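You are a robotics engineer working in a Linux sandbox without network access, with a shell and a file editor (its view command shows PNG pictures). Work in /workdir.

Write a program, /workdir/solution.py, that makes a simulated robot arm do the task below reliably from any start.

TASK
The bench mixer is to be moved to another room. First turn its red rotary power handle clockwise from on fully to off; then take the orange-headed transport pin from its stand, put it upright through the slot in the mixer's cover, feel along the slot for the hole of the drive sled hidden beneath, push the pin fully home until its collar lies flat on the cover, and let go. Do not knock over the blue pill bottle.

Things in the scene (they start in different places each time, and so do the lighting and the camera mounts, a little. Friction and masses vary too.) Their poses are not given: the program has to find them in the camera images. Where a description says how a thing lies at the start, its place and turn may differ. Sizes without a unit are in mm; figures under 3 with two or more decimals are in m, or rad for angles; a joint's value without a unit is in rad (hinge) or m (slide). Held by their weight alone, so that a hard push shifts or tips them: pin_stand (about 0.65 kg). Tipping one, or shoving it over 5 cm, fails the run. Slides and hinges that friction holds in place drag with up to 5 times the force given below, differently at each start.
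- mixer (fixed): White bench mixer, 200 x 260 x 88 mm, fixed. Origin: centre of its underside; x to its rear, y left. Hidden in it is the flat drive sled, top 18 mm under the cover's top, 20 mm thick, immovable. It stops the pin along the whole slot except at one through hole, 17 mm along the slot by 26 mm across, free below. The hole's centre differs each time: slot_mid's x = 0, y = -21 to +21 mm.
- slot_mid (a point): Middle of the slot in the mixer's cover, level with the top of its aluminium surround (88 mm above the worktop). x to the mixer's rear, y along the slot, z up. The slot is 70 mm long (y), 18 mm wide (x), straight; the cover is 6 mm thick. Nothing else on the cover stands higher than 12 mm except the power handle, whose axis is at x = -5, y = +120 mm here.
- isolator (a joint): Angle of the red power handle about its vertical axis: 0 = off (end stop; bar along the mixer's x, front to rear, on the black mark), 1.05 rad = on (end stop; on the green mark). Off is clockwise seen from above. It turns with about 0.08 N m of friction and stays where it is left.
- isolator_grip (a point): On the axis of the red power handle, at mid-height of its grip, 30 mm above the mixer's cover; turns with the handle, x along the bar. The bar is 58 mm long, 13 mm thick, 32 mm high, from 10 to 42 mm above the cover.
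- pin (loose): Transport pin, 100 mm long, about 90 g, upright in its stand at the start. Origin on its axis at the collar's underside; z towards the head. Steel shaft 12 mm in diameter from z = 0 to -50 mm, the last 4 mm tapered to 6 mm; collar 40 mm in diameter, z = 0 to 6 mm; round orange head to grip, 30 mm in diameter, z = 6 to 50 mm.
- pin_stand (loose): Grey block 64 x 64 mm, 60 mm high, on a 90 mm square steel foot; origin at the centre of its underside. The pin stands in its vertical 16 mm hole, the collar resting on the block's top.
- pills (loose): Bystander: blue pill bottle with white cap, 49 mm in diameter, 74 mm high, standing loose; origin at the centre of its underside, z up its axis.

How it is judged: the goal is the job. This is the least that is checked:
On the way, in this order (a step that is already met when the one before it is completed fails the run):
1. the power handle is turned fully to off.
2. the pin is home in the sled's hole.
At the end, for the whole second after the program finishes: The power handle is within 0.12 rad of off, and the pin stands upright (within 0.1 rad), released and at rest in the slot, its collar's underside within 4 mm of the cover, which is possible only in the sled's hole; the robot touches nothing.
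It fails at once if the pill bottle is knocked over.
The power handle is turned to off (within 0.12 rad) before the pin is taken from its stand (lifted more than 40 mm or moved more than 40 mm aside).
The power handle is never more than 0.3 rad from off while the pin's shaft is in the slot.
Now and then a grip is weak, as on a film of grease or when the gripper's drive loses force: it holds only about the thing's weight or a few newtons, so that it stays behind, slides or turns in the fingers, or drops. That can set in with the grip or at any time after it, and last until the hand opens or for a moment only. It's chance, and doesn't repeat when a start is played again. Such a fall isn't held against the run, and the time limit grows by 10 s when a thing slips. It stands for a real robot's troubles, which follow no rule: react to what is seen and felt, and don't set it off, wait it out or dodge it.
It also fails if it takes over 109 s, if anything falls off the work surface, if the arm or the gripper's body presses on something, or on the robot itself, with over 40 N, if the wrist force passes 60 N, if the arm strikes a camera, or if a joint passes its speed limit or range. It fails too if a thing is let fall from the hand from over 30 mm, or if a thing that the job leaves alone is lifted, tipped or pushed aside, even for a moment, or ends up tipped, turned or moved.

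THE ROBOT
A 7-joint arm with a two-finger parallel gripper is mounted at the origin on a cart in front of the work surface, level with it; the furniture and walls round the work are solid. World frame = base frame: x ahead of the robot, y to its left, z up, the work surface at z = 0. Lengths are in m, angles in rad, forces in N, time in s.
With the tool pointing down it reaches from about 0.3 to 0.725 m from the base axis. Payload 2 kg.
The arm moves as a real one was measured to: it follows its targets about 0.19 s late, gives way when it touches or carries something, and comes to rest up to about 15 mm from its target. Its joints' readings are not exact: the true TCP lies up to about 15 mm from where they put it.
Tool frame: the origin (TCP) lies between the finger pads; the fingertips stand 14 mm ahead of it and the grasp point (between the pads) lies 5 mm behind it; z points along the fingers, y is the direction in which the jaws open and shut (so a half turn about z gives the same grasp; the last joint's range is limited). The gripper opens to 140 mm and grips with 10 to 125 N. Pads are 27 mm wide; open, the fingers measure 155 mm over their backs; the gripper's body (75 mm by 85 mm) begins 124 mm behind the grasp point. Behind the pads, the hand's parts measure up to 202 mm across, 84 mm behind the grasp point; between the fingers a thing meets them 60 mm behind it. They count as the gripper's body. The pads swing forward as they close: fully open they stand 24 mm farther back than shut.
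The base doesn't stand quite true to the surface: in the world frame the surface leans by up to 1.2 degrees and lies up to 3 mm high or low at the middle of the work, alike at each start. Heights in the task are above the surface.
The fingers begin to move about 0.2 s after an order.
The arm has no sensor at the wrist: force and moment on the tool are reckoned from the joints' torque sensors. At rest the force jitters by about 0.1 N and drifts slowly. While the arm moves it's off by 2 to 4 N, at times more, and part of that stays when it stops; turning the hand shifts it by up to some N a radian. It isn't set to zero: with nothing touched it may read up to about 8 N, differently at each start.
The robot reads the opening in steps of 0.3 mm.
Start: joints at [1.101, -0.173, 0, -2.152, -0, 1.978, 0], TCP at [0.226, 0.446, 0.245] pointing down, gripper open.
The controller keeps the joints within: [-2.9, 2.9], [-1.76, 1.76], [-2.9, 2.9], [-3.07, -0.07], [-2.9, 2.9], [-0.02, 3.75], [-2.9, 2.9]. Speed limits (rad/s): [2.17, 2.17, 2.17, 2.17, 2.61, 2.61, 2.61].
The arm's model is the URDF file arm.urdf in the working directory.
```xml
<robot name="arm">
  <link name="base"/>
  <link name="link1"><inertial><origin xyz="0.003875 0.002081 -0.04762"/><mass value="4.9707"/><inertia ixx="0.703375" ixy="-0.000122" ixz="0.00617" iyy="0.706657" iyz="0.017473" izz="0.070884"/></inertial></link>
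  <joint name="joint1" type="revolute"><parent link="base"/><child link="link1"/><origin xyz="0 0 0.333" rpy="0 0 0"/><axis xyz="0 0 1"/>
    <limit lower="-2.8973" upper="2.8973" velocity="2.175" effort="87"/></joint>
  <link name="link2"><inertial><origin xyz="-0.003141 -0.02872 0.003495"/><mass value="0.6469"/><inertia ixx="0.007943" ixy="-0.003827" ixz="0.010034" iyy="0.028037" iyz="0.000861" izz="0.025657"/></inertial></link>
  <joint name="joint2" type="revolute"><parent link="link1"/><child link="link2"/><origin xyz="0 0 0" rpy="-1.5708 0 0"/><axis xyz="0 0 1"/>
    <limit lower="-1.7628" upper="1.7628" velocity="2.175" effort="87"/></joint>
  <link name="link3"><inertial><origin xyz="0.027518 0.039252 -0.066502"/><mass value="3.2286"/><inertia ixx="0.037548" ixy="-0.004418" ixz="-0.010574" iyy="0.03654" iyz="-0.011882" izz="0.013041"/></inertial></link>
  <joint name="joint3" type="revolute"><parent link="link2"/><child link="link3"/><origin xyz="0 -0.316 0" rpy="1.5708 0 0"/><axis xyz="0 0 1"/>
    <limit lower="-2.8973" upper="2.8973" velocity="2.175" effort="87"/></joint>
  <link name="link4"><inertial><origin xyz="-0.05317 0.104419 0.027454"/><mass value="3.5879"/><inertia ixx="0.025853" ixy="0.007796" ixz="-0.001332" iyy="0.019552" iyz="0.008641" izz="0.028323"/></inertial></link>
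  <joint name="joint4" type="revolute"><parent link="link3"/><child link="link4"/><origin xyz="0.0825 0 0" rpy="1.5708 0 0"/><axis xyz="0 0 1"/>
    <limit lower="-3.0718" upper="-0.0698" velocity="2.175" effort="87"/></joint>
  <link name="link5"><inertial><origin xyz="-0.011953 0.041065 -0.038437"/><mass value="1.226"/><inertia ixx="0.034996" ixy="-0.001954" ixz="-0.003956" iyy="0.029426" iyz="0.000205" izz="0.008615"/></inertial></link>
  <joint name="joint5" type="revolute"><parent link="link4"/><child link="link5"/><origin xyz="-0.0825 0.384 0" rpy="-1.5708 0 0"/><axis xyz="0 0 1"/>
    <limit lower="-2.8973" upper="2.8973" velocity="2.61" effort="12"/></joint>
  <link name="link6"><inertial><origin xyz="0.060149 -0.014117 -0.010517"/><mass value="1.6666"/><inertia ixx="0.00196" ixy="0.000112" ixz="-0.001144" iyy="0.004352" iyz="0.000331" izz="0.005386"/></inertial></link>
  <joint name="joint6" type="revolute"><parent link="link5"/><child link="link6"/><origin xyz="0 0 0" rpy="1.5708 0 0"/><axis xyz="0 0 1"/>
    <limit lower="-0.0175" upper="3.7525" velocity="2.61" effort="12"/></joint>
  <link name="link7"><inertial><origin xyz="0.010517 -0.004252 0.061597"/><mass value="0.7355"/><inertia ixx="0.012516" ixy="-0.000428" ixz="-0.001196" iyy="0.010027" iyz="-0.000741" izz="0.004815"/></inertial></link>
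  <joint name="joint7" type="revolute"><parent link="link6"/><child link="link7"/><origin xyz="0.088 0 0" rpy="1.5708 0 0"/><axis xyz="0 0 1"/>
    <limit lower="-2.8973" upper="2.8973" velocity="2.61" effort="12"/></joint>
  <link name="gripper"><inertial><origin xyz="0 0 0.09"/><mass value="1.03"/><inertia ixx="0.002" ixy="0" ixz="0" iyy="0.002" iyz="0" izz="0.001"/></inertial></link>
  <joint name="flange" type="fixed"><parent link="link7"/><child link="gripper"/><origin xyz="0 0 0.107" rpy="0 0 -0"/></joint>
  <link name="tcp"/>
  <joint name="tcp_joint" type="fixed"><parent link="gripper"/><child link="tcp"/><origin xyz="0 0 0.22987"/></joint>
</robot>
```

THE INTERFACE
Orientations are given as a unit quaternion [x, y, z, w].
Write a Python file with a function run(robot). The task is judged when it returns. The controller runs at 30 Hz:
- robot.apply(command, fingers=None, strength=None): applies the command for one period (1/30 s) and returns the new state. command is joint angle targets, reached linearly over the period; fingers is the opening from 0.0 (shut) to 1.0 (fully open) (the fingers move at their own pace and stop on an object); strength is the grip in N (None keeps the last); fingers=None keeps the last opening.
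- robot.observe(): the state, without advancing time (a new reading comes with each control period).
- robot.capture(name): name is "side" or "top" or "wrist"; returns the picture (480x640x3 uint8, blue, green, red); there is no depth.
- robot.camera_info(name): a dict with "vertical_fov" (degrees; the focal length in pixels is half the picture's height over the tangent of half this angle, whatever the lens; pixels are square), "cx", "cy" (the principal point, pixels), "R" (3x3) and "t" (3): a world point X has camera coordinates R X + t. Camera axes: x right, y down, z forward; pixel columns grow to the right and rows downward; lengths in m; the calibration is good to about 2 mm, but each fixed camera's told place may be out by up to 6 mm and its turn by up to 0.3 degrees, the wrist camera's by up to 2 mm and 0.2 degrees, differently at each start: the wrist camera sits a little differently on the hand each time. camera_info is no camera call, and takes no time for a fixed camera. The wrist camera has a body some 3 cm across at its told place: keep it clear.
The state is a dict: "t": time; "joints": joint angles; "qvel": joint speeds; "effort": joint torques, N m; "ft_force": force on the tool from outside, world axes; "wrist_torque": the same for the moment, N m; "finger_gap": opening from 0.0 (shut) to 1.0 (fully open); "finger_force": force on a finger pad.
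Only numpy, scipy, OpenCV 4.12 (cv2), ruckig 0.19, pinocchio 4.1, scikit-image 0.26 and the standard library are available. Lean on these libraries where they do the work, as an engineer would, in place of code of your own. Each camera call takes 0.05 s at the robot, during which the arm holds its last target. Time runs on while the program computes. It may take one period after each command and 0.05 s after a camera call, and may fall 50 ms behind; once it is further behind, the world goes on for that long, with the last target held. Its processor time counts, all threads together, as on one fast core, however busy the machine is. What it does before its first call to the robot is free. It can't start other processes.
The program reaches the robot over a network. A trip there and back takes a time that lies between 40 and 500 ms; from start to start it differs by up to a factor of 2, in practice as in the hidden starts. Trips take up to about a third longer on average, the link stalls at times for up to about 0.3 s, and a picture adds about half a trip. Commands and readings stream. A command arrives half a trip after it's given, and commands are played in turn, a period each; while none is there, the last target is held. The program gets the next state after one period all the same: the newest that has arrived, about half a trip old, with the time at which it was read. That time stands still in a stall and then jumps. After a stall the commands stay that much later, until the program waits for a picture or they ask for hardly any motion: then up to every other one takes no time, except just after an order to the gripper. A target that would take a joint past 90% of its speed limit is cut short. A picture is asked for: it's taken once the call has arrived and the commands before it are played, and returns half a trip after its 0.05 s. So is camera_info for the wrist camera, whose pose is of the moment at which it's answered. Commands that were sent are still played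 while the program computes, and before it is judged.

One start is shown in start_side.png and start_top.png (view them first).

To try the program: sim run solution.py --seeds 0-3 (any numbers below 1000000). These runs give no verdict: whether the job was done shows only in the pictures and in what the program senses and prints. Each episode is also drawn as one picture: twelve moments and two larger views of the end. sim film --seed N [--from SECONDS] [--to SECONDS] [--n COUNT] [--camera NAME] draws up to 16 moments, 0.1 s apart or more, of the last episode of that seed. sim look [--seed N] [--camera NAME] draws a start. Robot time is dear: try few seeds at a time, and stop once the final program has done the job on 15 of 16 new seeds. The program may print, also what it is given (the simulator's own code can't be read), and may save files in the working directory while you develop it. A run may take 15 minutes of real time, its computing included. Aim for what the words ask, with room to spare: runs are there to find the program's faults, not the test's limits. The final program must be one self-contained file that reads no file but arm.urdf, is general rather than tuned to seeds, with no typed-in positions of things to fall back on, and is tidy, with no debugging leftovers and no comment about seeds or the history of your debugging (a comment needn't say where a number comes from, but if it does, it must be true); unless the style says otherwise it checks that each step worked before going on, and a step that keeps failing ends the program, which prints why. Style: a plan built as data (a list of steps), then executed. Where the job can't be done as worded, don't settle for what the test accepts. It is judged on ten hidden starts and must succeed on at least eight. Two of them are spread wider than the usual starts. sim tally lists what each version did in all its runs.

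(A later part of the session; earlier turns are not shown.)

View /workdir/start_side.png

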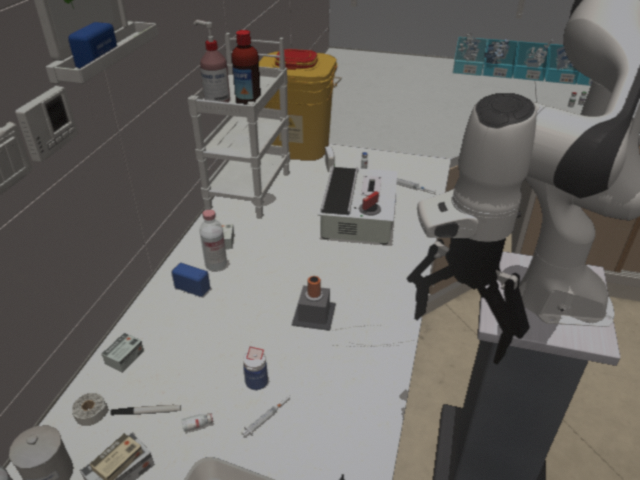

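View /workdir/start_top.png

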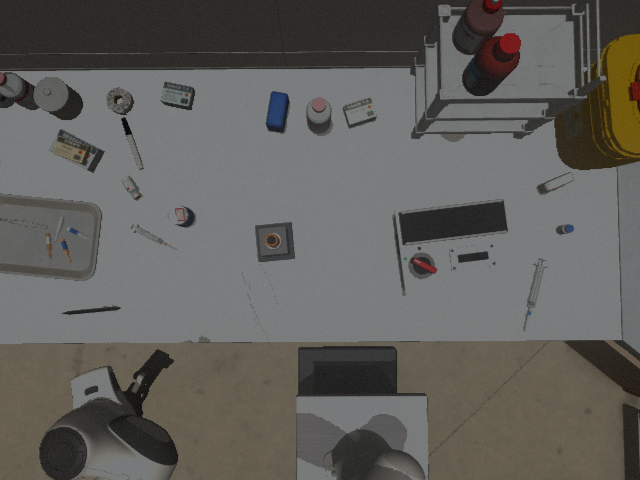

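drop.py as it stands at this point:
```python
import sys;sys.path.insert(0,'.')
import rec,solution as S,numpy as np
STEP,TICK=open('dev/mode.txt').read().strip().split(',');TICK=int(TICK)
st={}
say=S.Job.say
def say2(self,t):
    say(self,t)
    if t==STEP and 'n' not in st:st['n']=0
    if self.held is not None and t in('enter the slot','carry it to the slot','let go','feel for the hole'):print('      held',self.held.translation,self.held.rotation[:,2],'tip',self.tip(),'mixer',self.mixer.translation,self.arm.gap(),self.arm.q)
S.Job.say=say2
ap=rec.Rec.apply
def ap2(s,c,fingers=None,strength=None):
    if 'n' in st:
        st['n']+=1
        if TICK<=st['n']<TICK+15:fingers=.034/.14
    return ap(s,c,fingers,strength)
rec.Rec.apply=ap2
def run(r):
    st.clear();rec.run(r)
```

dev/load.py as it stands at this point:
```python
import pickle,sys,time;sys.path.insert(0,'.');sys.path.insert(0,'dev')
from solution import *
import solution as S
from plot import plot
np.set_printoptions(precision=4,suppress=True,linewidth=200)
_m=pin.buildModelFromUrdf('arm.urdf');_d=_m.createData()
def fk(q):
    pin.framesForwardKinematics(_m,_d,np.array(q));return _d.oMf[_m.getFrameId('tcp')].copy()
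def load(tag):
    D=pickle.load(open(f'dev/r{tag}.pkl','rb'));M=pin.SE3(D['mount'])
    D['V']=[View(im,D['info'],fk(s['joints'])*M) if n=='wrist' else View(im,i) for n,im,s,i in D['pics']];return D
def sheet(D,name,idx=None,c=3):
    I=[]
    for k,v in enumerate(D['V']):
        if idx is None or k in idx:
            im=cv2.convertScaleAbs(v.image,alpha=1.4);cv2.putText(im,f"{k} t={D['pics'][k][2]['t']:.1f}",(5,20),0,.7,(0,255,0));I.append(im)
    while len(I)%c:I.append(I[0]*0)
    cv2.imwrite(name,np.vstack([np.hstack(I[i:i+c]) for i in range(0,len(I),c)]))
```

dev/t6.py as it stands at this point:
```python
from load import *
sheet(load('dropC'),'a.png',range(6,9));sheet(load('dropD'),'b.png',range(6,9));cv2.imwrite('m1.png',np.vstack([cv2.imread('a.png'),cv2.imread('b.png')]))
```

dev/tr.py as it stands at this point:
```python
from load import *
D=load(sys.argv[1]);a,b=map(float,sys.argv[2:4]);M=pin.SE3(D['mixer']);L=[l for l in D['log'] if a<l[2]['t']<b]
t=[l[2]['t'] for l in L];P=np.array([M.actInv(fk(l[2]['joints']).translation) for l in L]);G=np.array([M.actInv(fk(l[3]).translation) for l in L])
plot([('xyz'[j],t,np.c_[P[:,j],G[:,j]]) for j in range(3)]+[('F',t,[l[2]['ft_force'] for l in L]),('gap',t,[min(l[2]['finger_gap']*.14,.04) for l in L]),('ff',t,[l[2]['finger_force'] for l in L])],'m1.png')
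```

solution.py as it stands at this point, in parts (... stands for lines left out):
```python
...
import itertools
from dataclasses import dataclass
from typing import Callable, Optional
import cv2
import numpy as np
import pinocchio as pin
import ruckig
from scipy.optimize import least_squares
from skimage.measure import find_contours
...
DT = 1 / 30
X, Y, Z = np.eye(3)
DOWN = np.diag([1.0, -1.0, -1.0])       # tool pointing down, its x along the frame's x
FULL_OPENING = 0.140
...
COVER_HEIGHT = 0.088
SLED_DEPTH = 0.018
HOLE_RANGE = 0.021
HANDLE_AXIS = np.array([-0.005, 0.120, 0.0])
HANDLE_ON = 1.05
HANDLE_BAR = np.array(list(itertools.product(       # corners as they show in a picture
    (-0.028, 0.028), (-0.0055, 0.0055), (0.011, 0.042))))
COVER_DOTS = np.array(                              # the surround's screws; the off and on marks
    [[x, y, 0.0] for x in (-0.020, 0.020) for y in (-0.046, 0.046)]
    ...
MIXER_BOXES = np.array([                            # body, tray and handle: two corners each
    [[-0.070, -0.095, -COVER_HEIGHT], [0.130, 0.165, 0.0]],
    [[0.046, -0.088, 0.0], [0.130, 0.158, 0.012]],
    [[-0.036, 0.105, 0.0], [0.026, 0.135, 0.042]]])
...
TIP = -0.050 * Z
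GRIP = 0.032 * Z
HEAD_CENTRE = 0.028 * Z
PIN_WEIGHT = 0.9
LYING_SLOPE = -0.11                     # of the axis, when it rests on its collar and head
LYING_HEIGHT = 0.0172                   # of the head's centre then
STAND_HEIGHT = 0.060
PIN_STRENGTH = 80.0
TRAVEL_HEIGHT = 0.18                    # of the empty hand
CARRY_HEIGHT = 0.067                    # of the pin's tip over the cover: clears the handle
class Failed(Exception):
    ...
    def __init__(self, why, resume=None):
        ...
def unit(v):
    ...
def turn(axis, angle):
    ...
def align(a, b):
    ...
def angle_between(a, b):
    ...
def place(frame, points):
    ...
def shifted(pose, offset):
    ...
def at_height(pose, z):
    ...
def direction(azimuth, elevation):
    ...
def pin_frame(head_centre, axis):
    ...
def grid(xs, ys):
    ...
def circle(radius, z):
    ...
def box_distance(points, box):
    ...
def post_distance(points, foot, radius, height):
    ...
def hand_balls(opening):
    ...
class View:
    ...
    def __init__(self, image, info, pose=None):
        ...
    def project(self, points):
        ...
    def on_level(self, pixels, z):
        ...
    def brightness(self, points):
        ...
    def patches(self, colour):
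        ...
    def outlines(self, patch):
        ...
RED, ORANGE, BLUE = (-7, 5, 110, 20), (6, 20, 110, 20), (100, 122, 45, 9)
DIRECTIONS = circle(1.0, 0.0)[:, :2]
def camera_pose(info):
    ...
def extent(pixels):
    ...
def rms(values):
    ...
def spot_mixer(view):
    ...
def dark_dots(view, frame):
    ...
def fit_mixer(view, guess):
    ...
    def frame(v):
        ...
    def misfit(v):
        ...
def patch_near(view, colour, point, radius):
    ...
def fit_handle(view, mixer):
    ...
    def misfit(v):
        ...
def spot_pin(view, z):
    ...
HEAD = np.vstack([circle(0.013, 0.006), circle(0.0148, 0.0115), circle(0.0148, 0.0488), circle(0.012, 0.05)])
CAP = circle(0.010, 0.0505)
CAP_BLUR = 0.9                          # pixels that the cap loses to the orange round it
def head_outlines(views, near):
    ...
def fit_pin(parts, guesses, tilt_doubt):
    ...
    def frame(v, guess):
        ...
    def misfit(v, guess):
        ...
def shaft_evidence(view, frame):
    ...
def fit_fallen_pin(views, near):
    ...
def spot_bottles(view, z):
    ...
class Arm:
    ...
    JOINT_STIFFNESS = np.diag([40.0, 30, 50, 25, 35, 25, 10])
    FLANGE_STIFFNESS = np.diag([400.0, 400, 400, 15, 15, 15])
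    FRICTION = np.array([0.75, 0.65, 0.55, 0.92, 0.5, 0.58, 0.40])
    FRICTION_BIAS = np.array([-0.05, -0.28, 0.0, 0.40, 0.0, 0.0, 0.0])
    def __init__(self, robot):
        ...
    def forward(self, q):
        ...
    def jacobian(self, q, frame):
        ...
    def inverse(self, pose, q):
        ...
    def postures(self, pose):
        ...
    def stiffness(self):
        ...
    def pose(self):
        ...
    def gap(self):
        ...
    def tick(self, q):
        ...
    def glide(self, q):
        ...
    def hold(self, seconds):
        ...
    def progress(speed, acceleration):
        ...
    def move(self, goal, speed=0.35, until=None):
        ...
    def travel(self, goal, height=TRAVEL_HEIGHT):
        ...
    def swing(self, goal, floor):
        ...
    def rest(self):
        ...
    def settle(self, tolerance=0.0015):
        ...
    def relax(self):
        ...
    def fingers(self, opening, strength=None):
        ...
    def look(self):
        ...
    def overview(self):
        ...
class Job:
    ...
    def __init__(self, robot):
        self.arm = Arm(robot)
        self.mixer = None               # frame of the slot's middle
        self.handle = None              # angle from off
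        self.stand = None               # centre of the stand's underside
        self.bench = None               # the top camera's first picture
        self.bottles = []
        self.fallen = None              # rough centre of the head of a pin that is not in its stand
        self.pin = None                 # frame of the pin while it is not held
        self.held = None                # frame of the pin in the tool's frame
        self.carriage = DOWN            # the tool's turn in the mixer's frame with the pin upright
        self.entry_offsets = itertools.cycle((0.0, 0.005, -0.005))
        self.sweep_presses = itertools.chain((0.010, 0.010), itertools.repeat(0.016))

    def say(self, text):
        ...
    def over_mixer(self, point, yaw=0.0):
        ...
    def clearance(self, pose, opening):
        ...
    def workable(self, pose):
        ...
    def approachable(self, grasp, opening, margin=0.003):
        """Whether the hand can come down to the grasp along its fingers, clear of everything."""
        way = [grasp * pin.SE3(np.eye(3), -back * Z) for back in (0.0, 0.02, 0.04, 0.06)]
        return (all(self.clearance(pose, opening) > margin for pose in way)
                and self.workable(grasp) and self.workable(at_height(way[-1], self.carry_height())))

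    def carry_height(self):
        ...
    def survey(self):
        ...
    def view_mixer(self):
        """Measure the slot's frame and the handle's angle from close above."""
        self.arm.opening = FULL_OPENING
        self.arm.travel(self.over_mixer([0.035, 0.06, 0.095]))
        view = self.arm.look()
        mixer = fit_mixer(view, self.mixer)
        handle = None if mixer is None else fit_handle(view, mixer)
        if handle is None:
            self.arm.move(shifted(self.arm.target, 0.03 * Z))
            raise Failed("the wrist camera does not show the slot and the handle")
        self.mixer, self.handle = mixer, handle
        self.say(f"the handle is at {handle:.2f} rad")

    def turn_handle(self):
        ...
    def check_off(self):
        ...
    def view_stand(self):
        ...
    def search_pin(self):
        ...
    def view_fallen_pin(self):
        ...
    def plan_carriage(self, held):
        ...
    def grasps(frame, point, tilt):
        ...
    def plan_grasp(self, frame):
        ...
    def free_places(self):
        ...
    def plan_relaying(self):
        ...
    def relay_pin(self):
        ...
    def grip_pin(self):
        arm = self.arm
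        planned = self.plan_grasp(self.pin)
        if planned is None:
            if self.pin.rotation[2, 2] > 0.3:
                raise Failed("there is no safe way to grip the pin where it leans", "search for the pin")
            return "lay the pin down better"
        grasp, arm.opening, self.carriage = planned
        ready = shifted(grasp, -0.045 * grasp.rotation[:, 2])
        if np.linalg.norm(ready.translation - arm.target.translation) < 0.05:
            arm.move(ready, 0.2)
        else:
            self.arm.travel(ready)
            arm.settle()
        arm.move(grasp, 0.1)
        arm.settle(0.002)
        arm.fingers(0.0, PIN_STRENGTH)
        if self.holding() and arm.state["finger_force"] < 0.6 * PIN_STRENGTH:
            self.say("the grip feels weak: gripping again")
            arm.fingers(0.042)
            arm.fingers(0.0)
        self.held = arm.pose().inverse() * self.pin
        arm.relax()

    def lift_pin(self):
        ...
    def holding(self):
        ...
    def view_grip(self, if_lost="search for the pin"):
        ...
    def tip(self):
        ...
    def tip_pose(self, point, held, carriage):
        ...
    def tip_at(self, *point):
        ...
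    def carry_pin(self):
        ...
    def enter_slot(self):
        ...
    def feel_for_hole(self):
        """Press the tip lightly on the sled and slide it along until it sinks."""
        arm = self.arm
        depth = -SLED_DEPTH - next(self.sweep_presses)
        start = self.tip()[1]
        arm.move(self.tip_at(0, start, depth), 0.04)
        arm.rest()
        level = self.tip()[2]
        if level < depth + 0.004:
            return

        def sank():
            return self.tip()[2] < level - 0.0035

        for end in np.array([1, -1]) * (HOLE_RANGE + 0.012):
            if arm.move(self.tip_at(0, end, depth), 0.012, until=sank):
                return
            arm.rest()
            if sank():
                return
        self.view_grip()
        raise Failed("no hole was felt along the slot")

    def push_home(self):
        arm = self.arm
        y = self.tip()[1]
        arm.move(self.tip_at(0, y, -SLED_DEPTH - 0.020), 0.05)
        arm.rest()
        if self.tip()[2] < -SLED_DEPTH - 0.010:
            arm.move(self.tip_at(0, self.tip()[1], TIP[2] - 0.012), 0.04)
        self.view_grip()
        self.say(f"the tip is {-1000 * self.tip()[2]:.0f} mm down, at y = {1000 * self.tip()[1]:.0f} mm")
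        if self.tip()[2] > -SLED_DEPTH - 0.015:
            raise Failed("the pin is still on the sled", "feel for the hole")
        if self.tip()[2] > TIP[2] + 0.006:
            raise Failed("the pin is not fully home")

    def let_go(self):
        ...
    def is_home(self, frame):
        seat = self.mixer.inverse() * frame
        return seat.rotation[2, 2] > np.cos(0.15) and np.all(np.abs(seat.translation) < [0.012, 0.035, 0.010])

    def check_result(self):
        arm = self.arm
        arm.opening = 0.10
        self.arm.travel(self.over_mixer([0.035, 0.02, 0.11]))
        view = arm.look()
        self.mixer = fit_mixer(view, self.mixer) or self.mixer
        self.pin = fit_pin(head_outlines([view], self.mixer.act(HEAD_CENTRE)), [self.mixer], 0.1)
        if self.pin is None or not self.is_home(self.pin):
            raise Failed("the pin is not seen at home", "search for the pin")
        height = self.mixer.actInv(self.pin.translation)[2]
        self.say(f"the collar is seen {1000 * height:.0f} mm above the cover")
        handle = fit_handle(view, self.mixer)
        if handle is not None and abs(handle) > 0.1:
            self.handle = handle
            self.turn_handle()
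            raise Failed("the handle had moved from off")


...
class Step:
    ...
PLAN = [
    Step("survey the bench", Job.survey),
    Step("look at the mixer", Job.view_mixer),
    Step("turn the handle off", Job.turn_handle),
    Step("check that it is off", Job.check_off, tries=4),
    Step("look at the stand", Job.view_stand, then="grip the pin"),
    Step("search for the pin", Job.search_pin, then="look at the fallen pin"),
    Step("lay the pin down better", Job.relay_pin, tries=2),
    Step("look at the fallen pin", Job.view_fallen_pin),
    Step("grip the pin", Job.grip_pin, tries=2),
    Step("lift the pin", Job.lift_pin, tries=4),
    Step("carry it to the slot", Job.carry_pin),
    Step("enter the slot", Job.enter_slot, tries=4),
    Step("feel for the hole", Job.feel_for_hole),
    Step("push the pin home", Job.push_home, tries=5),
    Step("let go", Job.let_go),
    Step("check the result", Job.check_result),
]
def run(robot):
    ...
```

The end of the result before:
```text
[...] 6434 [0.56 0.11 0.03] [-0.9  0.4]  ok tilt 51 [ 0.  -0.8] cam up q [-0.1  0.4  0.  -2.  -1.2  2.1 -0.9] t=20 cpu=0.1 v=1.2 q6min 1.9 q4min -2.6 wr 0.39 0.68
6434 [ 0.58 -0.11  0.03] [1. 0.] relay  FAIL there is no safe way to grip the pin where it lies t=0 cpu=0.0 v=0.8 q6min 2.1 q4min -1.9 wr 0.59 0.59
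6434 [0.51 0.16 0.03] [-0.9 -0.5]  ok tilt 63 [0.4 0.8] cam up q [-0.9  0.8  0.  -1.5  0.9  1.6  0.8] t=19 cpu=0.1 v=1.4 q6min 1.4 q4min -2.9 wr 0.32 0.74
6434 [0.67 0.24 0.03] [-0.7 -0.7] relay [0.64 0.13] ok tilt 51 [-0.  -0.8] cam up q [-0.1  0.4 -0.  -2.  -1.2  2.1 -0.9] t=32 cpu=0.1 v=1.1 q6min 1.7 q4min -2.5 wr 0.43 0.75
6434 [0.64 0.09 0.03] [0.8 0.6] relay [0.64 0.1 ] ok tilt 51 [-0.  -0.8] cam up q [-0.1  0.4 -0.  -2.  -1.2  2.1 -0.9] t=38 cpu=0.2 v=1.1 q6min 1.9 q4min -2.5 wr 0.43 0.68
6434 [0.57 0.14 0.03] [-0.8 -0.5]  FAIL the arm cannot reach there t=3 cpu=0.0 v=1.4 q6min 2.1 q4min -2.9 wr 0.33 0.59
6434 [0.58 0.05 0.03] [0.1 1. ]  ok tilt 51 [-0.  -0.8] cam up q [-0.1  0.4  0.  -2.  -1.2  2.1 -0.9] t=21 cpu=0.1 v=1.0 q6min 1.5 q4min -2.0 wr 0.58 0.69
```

```bash
cd /workdir; python3 - <<'E'
s=open('solution.py').read()
a="""                and self.workable(grasp) and self.workable(at_height(way[-1], self.carry_height())))"""
assert a in s
s=s.replace(a,"""                and all(map(self.workable, (grasp, way[-1], at_height(way[-1], self.carry_height())))))""")
open('solution.py','w').write(s)
E
python3 dev/off.py 0 | grep FAIL;  sim run drop.py --seeds 6-7
```

```text
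dropA [0.55 0.13 0.02] [0.3 0.9] relay  FAIL there is no safe way to grip the pin where it lies t=0 cpu=0.0 v=0.7 q6min 2.1 q4min -2.1 wr 0.56 0.56
dropB [0.59 0.03 0.11] [-0.2 -1. ] relay  FAIL there is no safe way to grip the pin where it lies t=0 cpu=0.0 v=0.7 q6min 2.0 q4min -1.9 wr 0.59 0.59
6434 [ 0.58 -0.11  0.03] [1. 0.] relay  FAIL there is no safe way to grip the pin where it lies t=0 cpu=0.0 v=0.8 q6min 2.1 q4min -1.9 wr 0.59 0.59
6434 [0.57 0.14 0.03] [-0.8 -0.5]  FAIL the arm cannot reach there t=3 cpu=0.0 v=1.4 q6min 2.1 q4min -2.9 wr 0.33 0.59
seed 6: ran (118.47 s, 0.49 s of it while the program computed)
  peaks (forces smoothed over 0.04 s; joint_speed as a share of its limit): {'wrist_N': 7.12, 'joint_speed': 0.51}
  printed:
      0.1 s  survey the bench
      0.6 s  look at the mixer
      4.2 s  the handle is at 1.00 rad
      4.2 s  turn the handle off
     13.8 s  check that it is off
     15.9 s  the handle is at -0.01 rad
     15.9 s  look at the stand
     19.3 s  grip the pin
     23.8 s  lift the pin
     25.6 s  carry it to the slot
          held [-0.0026 -0.0021  0.0311] [ 0.0054  0.0013 -1.    ] tip [-0.0912  0.4432 -0.0135] mixer [ 0.6153 -0.187   0.0972] 0.0264 [ 0.4738  0.2602 -0.045  -1.8415  0.0075  2.1015  0.5179]
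     30.0 s  failed: the pin is not in the fingers
     30.0 s  search for the pin
     31.7 s  look at the fallen pin
     35.9 s  the pin is at [0.698 0.062 0.025], its axis [-0.17 -0.98 -0.11]
     35.9 s  grip the pin
     35.9 s  lay the pin down better
     50.9 s  look at the fallen pin
     55.9 s  the pin is at [0.654 0.066 0.025], its axis [-0.92  0.39 -0.11]
     55.9 s  grip the pin
     65.1 s  lift the pin
     66.7 s  carry it to the slot
          held [ 0.0119 -0.0018  0.0135] [-0.7912 -0.0638 -0.6082] tip [ 0.0541  0.2426 -0.0325] mixer [ 0.6153 -0.187   0.0972] 0.03267 [ 0.1242  0.2503  0.103  -2.3351 -1.8493  2.6729  2.3323]
     73.0 s  failed: the pin is not in the fingers
     73.0 s  search for the pin
     78.1 s  look at the fallen pin
     83.0 s  the pin is at [0.655 0.062 0.025], its axis [-0.92  0.37 -0.11]
     83.0 s  grip the pin
     92.1 s  lift the pin
     93.8 s  carry it to the slot
          held [ 0.0119 -0.0018  0.0133] [-0.7909 -0.0599 -0.609 ] tip [ 0.0552  0.2407 -0.0326] mixer [ 0.6153 -0.187   0.0972] 0.03267 [ 0.0954  0.2485  0.1164 -2.3377 -1.89    2.6874  2.3429]
    100.1 s  enter the slot
          held [ 0.0118 -0.0021  0.014 ] [-0.7825 -0.0583 -0.6199] tip [0.0007 0.0371 0.042 ] mixer [ 0.6153 -0.187   0.0972] 0.03267 [ 0.1782  0.48    0.0011 -1.6261 -0.874   1.6631 -1.0334]
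    104.3 s  feel for the hole
          held [ 0.0118 -0.0021  0.014 ] [-0.7825 -0.0583 -0.6199] tip [-0.0006 -0.0185 -0.0157] mixer [ 0.6153 -0.187   0.0972] 0.03267 [ 0.0722  0.509  -0.0025 -1.7226 -0.9302  1.8209 -0.9919]
    109.2 s  push the pin home
    112.0 s  the tip is 51 mm down, at y = 14 mm
    112.0 s  let go
          held [ 0.0116 -0.0021  0.014 ] [-0.7805 -0.0586 -0.6224] tip [ 0.0006  0.014  -0.0506] mixer [ 0.6153 -0.187   0.0972] 0.03267 [ 0.1164  0.6022 -0.0011 -1.6938 -0.9205  1.8313 -0.9168]
    113.8 s  check the result
    116.9 s  the collar is seen -5 mm above the cover
    116.9 s  done
    tag 6417
seed 7: ran (96.22 s, 0.44 s of it while the program computed)
  peaks (forces smoothed over 0.04 s; joint_speed as a share of its limit): {'wrist_N': 9.69, 'joint_speed': 0.45}
  printed:
      0.1 s  survey the bench
      0.7 s  look at the mixer
      4.2 s  the handle is at 0.93 rad
      4.2 s  turn the handle off
     13.1 s  check that it is off
     15.4 s  the handle is at -0.01 rad
     15.4 s  look at the stand
     18.8 s  grip the pin
     23.4 s  lift the pin
     25.3 s  carry it to the slot
          held [-0.002  -0.001   0.0317] [-0.0029  0.0016 -1.    ] tip [ 0.0001  0.4521 -0.0139] mixer [ 0.4353 -0.1576  0.0962] 0.02904 [ 0.5331  0.1625 -0.0329 -1.9701  0.0076  2.1335  0.6784]
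     29.7 s  failed: the pin is not in the fingers
     29.7 s  search for the pin
     31.4 s  look at the fallen pin
     35.9 s  the pin is at [0.561 0.117 0.028], its axis [ 0.6   0.8  -0.11]
     35.9 s  grip the pin
     35.9 s  lay the pin down better
     53.0 s  look at the fallen pin
     58.1 s  the pin is at [0.581 0.114 0.028], its axis [-0.9   0.42 -0.11]
     58.1 s  grip the pin
     67.6 s  lift the pin
     69.2 s  carry it to the slot
          held [ 0.0102 -0.0006  0.0155] [-0.7765 -0.1056 -0.6212] tip [ 0.132   0.2799 -0.0343] mixer [ 0.4353 -0.1576  0.0962] 0.03135 [ 0.2762  0.1326  0.1428 -2.4964 -1.6893  2.5531  2.3819]
     75.7 s  enter the slot
          held [ 0.0103 -0.0009  0.0165] [-0.7714 -0.105  -0.6277] tip [0.0009 0.0374 0.0421] mixer [ 0.4353 -0.1576  0.0962] 0.03135 [ 0.2507  0.0876  0.0158 -2.1536 -0.7534  1.6424 -0.8724]
     80.5 s  feel for the hole
          held [ 0.0103 -0.0009  0.0165] [-0.7714 -0.105  -0.6277] tip [-0.0016 -0.0185 -0.015 ] mixer [ 0.4353 -0.1576  0.0962] 0.03135 [ 0.1253  0.1184  0.0098 -2.2727 -0.8433  1.822  -0.8331]
     86.8 s  push the pin home
     89.8 s  the tip is 51 mm down, at y = 27 mm
     89.8 s  let go
          held [ 0.0102 -0.001   0.0166] [-0.769  -0.1053 -0.6305] tip [-0.0003  0.0266 -0.0508] mixer [ 0.4353 -0.1576  0.0962] 0.03135 [ 0.2032  0.2545  0.0133 -2.217  -0.8087  1.8365 -0.7336]
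     91.6 s  check the result
     94.7 s  the collar is seen -2 mm above the cover
     94.7 s  done
    tag 6394
seed 6 drawn, picture: /workdir/pics/film_14_6.png
seed 7 drawn, picture: /workdir/pics/film_14_7.png
2 run
```

View /workdir/pics/film_14_6.png

```bash
cd /workdir; cp dev/r6417.pkl dev/rdropE.pkl; cp dev/r6394.pkl dev/rdropF.pkl; cat > dev/t6.py <<'E'
from load import *
D=load('dropE');print([(k,p[0],round(p[2]['t'],1)) for k,p in enumerate(D['pics'])])
sheet(D,'m2.png',[9,11,12,17,18,19])
E
python3 dev/t6.py; python3 dev/tr.py dropE 62 75
```

View /workdir/m2.png

View /workdir/m1.png

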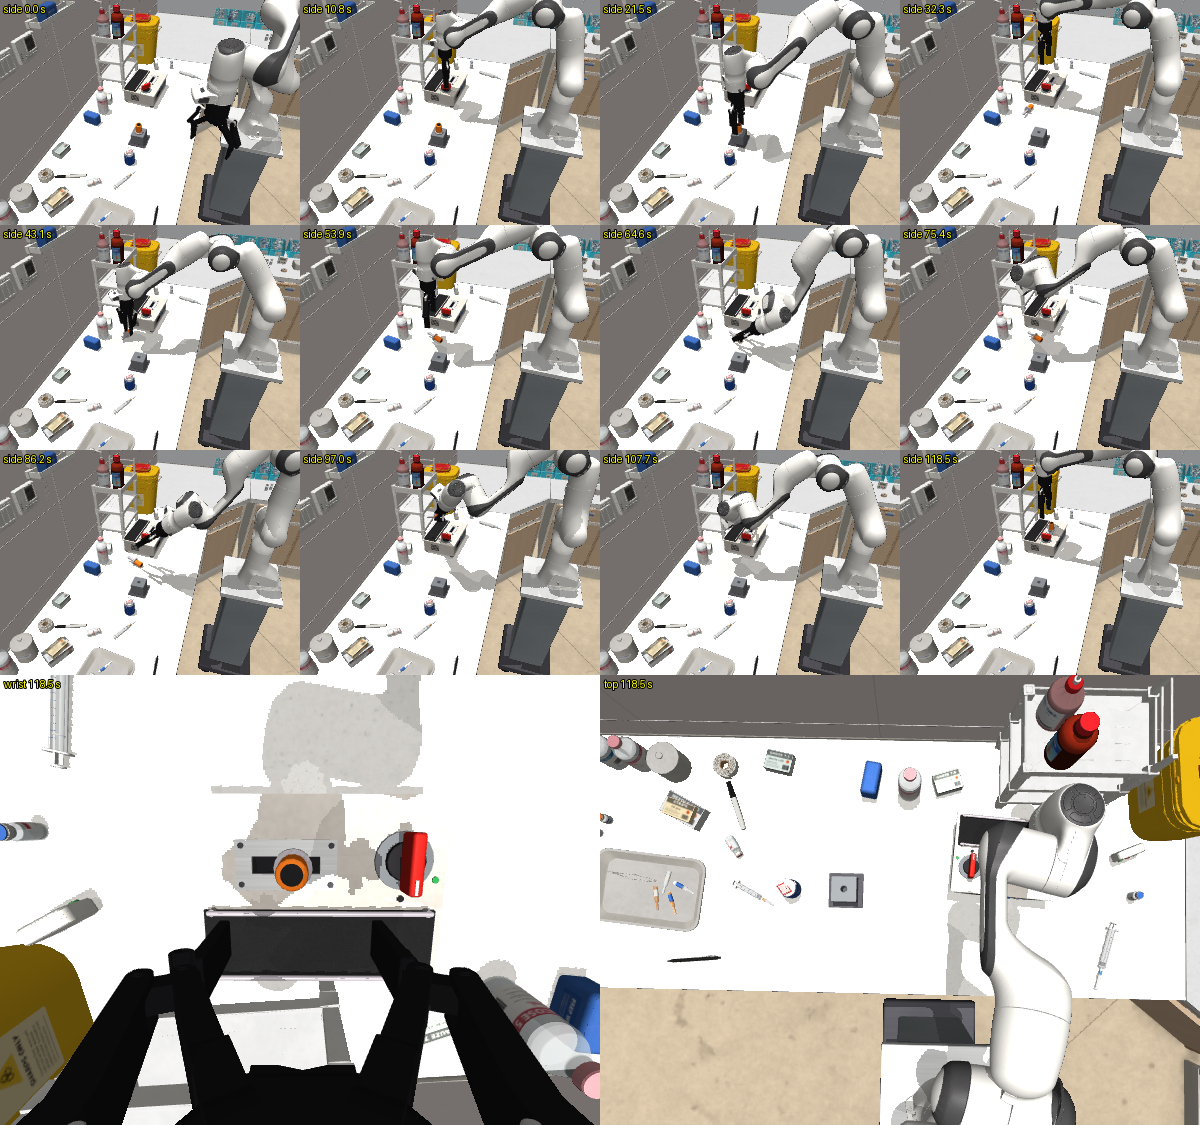

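```text
[(0, 'top', 0.6), (1, 'wrist', 4.2), (2, 'wrist', 15.9), (3, 'wrist', 19.3), (4, 'wrist', 25.6), (5, 'wrist', 30.0), (6, 'top', 31.7), (7, 'wrist', 34.1), (8, 'wrist', 35.9), (9, 'wrist', 54.1), (10, 'wrist', 55.9), (11, 'wrist', 66.7), (12, 'wrist', 73.0), (13, 'top', 75.0), (14, 'top', 78.1), (15, 'wrist', 81.2), (16, 'wrist', 83.0), (17, 'wrist', 93.8), (18, 'wrist', 100.1), (19, 'wrist', 112.0), (20, 'wrist', 116.9)]
```

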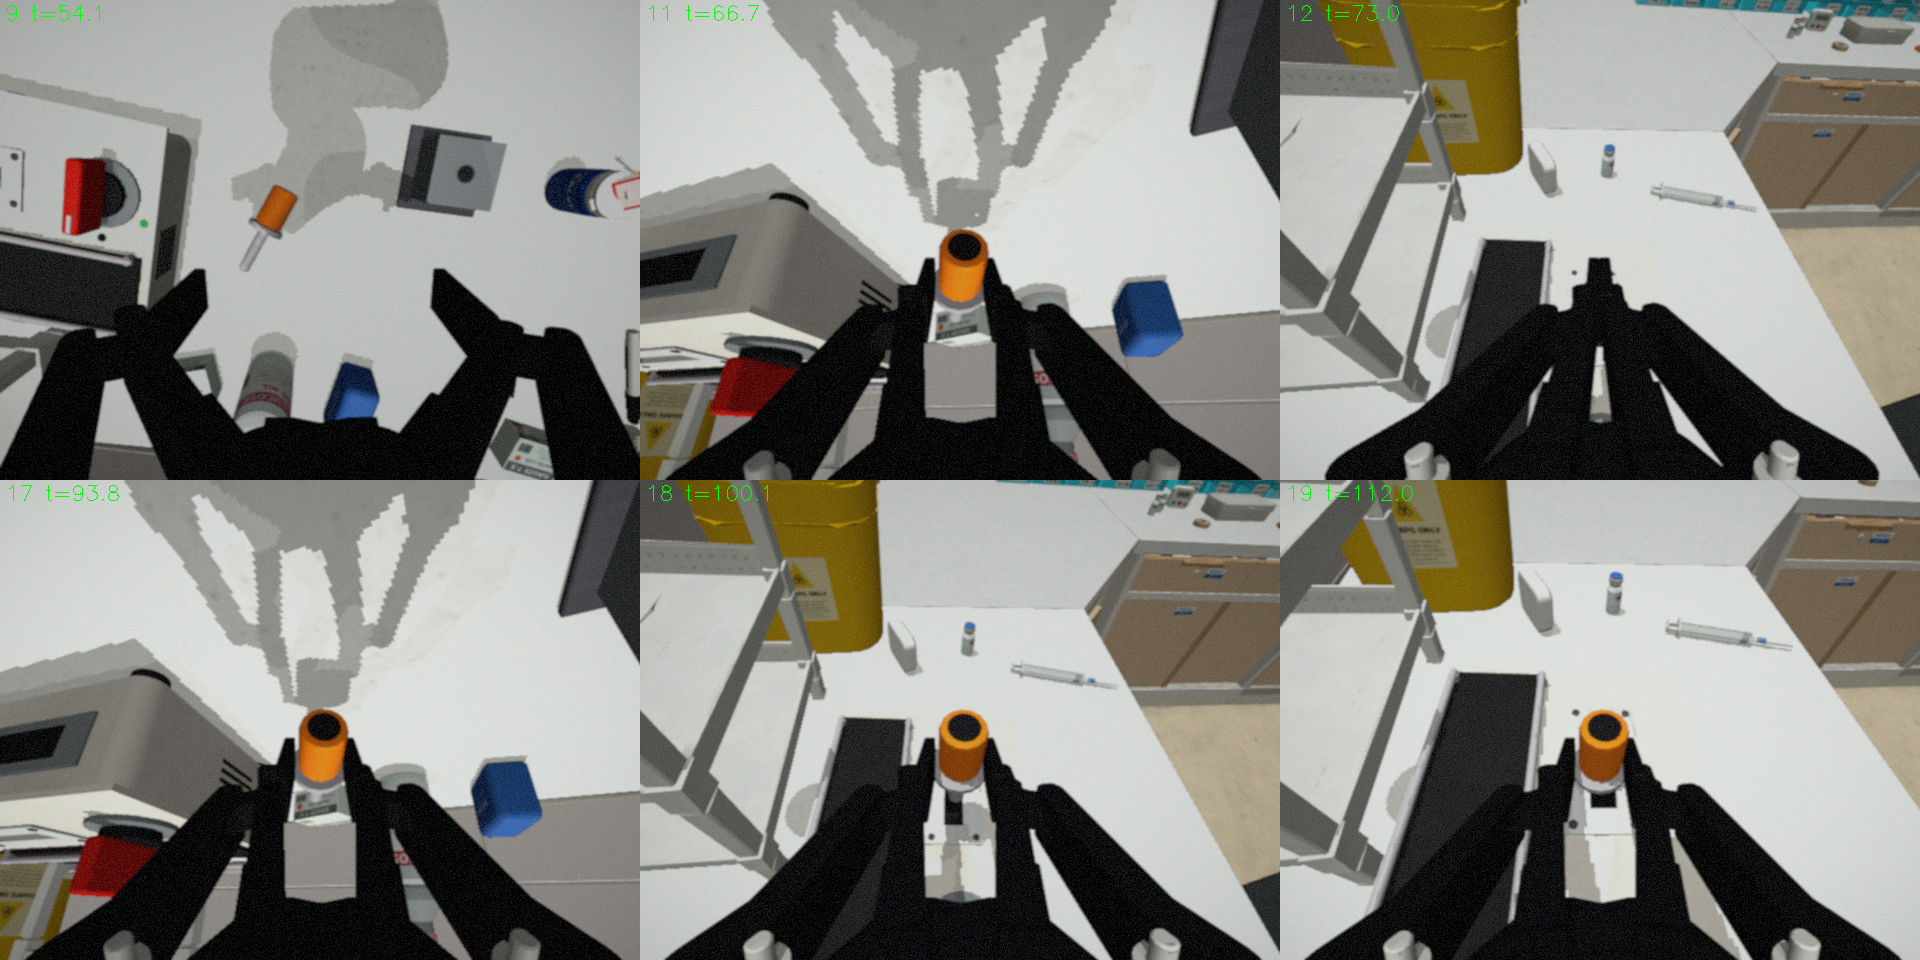

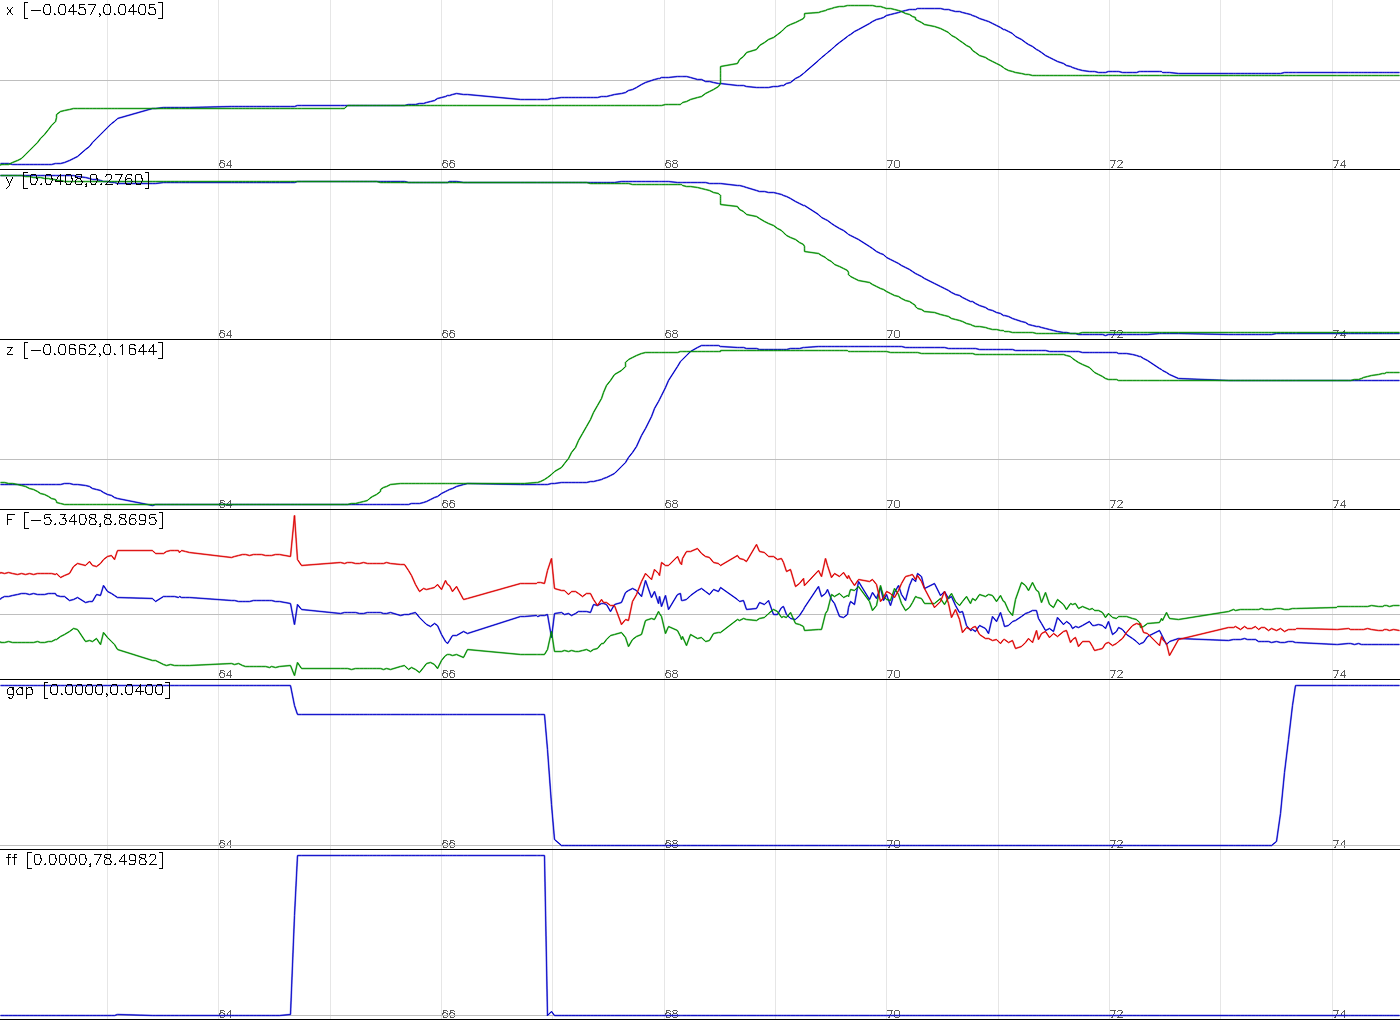

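```bash
cd /workdir; python3 - <<'E'
s=open('solution.py').read()
def rep(a,b):
    global s
    assert s.count(a)==1,a
    s=s.replace(a,b)
def between(a,b,new):
    global s
    i=s.index(a);j=s.index(b,i) if b else len(s);s=s[:i]+new+s[j:]
rep('''            self.arm.travel(ready)
            arm.settle()
''','''            # The joints' errors differ in another posture, so the pin is measured again.
            arm.travel(ready)
            centre = self.pin.act(HEAD_CENTRE)
            found = fit_pin(head_outlines([arm.look()], centre), [self.pin], 0.03)
            if found is not None:
                error = np.clip(found.act(HEAD_CENTRE) - centre, -0.02, 0.02)
                self.pin, grasp = shifted(self.pin, error), shifted(grasp, error)
                arm.move(shifted(ready, error), 0.1)
''')
between("        depth = -SLED_DEPTH - next","        def sank",'''        start = self.tip()[1]
        arm.move(self.tip_at(0, start, self.sled - 0.006), 0.04)
        arm.rest()
        level = self.tip()[2]
        depth = level - next(self.sweep_presses)
        arm.move(self.tip_at(0, start, depth), 0.03)

''')
rep("itertools.chain((0.010, 0.010), itertools.repeat(0.016))","itertools.chain((0.010, 0.010), itertools.repeat(0.015))\n        self.viewpoints = itertools.cycle(([0.035, 0.06, 0.095], [0.03, 0.08, 0.095], [0.02, 0.04, 0.12]))")
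rep("        self.carriage = DOWN  ","        self.sled = -SLED_DEPTH         # the tip's height as reckoned when it is on the sled\n        self.carriage = DOWN  ")
rep("self.over_mixer([0.035, 0.06, 0.095])","self.over_mixer(next(self.viewpoints))")
rep("            self.arm.move(shifted(self.arm.target, 0.03 * Z))\n","")
rep('''        if self.tip()[2] > -SLED_DEPTH - 0.015:
''','''        if self.tip()[2] > -SLED_DEPTH - 0.015:
            self.sled = self.tip()[2]
''')
rep('''        height = self.mixer.actInv(self.pin.translation)[2]
        self.say(f"the collar is seen {1000 * height:.0f} mm above the cover")
        handle = fit_handle(view, self.mixer)
''','''        seat = self.mixer.inverse() * self.pin
        self.say(f"the pin is seen at {np.round(1000 * seat.translation)} mm from the slot's middle, "
                 f"{angle_between(seat.rotation[:, 2], Z):.2f} rad from upright")
        handle = fit_handle(view, self.mixer)
''')
rep("[0.012, 0.035, 0.010]","[0.012, 0.035, 0.012]")
open('solution.py','w').write(s)
E
echo "enter the slot,135" > dev/mode.txt; sim run drop.py --seeds 8; echo "lift the pin,3" > dev/mode.txt; sim run drop.py --seeds 9;  echo "enter the slot,30" > dev/mode.txt; sim run drop.py --seeds 10
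```

```text
seed 8: ran (47.81 s, 0.14 s of it while the program computed)
  peaks (forces smoothed over 0.04 s; joint_speed as a share of its limit): {'wrist_N': 12.77, 'joint_speed': 0.47}
  printed:
      0.2 s  survey the bench
      0.5 s  look at the mixer
      4.0 s  the handle is at 1.04 rad
      4.0 s  turn the handle off
     12.6 s  check that it is off
     14.5 s  the handle is at -0.01 rad
     14.5 s  look at the stand
     17.9 s  grip the pin
     22.0 s  lift the pin
     23.8 s  carry it to the slot
          held [-0.0027 -0.0009  0.032 ] [ 0.0121  0.0009 -0.9999] tip [-0.0806  0.4831 -0.0135] mixer [ 0.5719 -0.1476  0.0969] 0.02673 [ 0.6777 -0.0178 -0.0324 -2.2096 -0.0047  2.1931  0.4945]
     28.2 s  enter the slot
          held [-0.003  -0.001   0.0307] [ 0.0089  0.0022 -1.    ] tip [ 0.0391 -0.0026  0.0462] mixer [ 0.5724 -0.1493  0.0951] 0.02673 [-0.1495  0.2144 -0.0769 -1.7351  0.0066  1.9673 -0.3802]
     32.8 s  feel for the hole
          held [-0.003  -0.001   0.0307] [ 0.0089  0.0022 -1.    ] tip [-0.0014 -0.0203 -0.0136] mixer [ 0.5724 -0.1493  0.0951] 0.02673 [-0.2004  0.1791 -0.079  -1.9467  0.0002  2.1441 -0.4313]
     34.5 s  push the pin home
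     36.5 s  the tip is 18 mm down, at y = -22 mm
     36.5 s  failed: the pin is still on the sled
     36.5 s  feel for the hole
          held [-0.0027 -0.0012  0.0222] [ 0.0142  0.0062 -0.9999] tip [ 0.0001 -0.022  -0.0182] mixer [ 0.5724 -0.1493  0.0951] 0.02706 [-0.2062  0.2104 -0.0792 -1.9687  0.0034  2.1974 -0.4386]
     40.0 s  push the pin home
     43.0 s  the tip is 49 mm down, at y = -5 mm
     43.0 s  let go
          held [-0.0029 -0.0013  0.0214] [ 0.0133  0.0067 -0.9999] tip [-0.001  -0.0054 -0.0489] mixer [ 0.5724 -0.1493  0.0951] 0.02706 [-0.1815  0.2292 -0.0782 -2.036   0.0026  2.2895 -0.4123]
     44.8 s  check the result
     46.3 s  the pin is seen at [ 2. -7. -2.] mm from the slot's middle, 0.01 rad from upright
     46.3 s  done
    tag 6457
seed 8 drawn, picture: /workdir/pics/film_15_8.png
1 run
seed 9: ran (55.81 s, 0.12 s of it while the program computed)
  peaks (forces smoothed over 0.04 s; joint_speed as a share of its limit): {'wrist_N': 8.34, 'joint_speed': 0.44}
  printed:
      0.1 s  survey the bench
      0.6 s  look at the mixer
      4.0 s  the handle is at 0.95 rad
      4.0 s  turn the handle off
     13.3 s  check that it is off
     15.4 s  the handle is at -0.02 rad
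     15.4 s  look at the stand
     18.9 s  grip the pin
     23.2 s  lift the pin
     25.0 s  failed: the pin is not in the fingers
     25.0 s  look at the stand
     27.4 s  grip the pin
     31.6 s  lift the pin
     33.4 s  carry it to the slot
          held [-0.0024 -0.0023  0.0317] [ 0.0189 -0.0001 -0.9998] tip [-0.0148  0.5586 -0.0078] mixer [ 0.5462 -0.1595  0.0965] 0.0264 [ 0.7404  0.158  -0.027  -1.9835 -0.0004  2.1561  0.5633]
     38.0 s  enter the slot
          held [-0.0026 -0.0023  0.0309] [ 0.0172 -0.0008 -0.9999] tip [ 0.0396 -0.002   0.0441] mixer [ 0.5463 -0.1612  0.0951] 0.0264 [-0.1773  0.1394 -0.0746 -1.84   -0.0026  2.004  -0.4029]
     42.6 s  feel for the hole
          held [-0.0026 -0.0023  0.0309] [ 0.0172 -0.0008 -0.9999] tip [-0.0007 -0.0196 -0.0139] mixer [ 0.5463 -0.1612  0.0951] 0.0264 [-0.2386  0.108  -0.0773 -2.0435  0.0022  2.1793 -0.4649]
     48.2 s  push the pin home
     51.0 s  the tip is 50 mm down, at y = 17 mm
     51.0 s  let go
          held [-0.0028 -0.0022  0.0314] [ 0.026  -0.0034 -0.9997] tip [-0.0014  0.0166 -0.0496] mixer [ 0.5463 -0.1612  0.0951] 0.0264 [-0.1844  0.1305 -0.0748 -2.15    0.0022  2.3079 -0.4083]
     52.8 s  check the result
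     54.3 s  the pin is seen at [ 2. 15. -2.] mm from the slot's middle, 0.01 rad from upright
     54.3 s  done
    tag 6449
seed 9 drawn, picture: /workdir/pics/film_16_9.png
1 run
seed 10: ran (52.63 s, 0.22 s of it while the program computed)
  peaks (forces smoothed over 0.04 s; joint_speed as a share of its limit): {'wrist_N': 12.52, 'joint_speed': 0.47}
  printed:
      0.1 s  survey the bench
      0.7 s  look at the mixer
      4.3 s  the handle is at 0.93 rad
      4.3 s  turn the handle off
     14.3 s  check that it is off
     16.5 s  the handle is at -0.01 rad
     16.5 s  look at the stand
     19.8 s  grip the pin
     24.6 s  lift the pin
     26.6 s  carry it to the slot
          held [-0.0016 -0.      0.0332] [ 0.0075 -0.0012 -1.    ] tip [-0.1924  0.3934 -0.0134] mixer [ 0.5318 -0.1445  0.0953] 0.0264 [ 0.6018 -0.0412 -0.0305 -2.2345  0.0046  2.1923  0.7977]
     30.9 s  enter the slot
          held [-0.0014 -0.0001  0.033 ] [ 0.0015 -0.002  -1.    ] tip [ 0.0399 -0.0022  0.0444] mixer [ 0.532  -0.147   0.0937] 0.0264 [-0.1809  0.1012 -0.075  -1.8859 -0.0062  2.0016 -0.0249]
     38.0 s  failed: the pin is not in the fingers
     38.0 s  search for the pin
     43.7 s  look at the fallen pin
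     49.1 s  the pin is at [ 0.527 -0.162  0.089], its axis [0.   0.01 1.  ]
     49.1 s  check the result
     51.1 s  the pin is seen at [  0. -16.  -5.] mm from the slot's middle, 0.02 rad from upright
     51.1 s  done
    tag 6420
seed 10 drawn, picture: /workdir/pics/film_17_10.png
1 run
```

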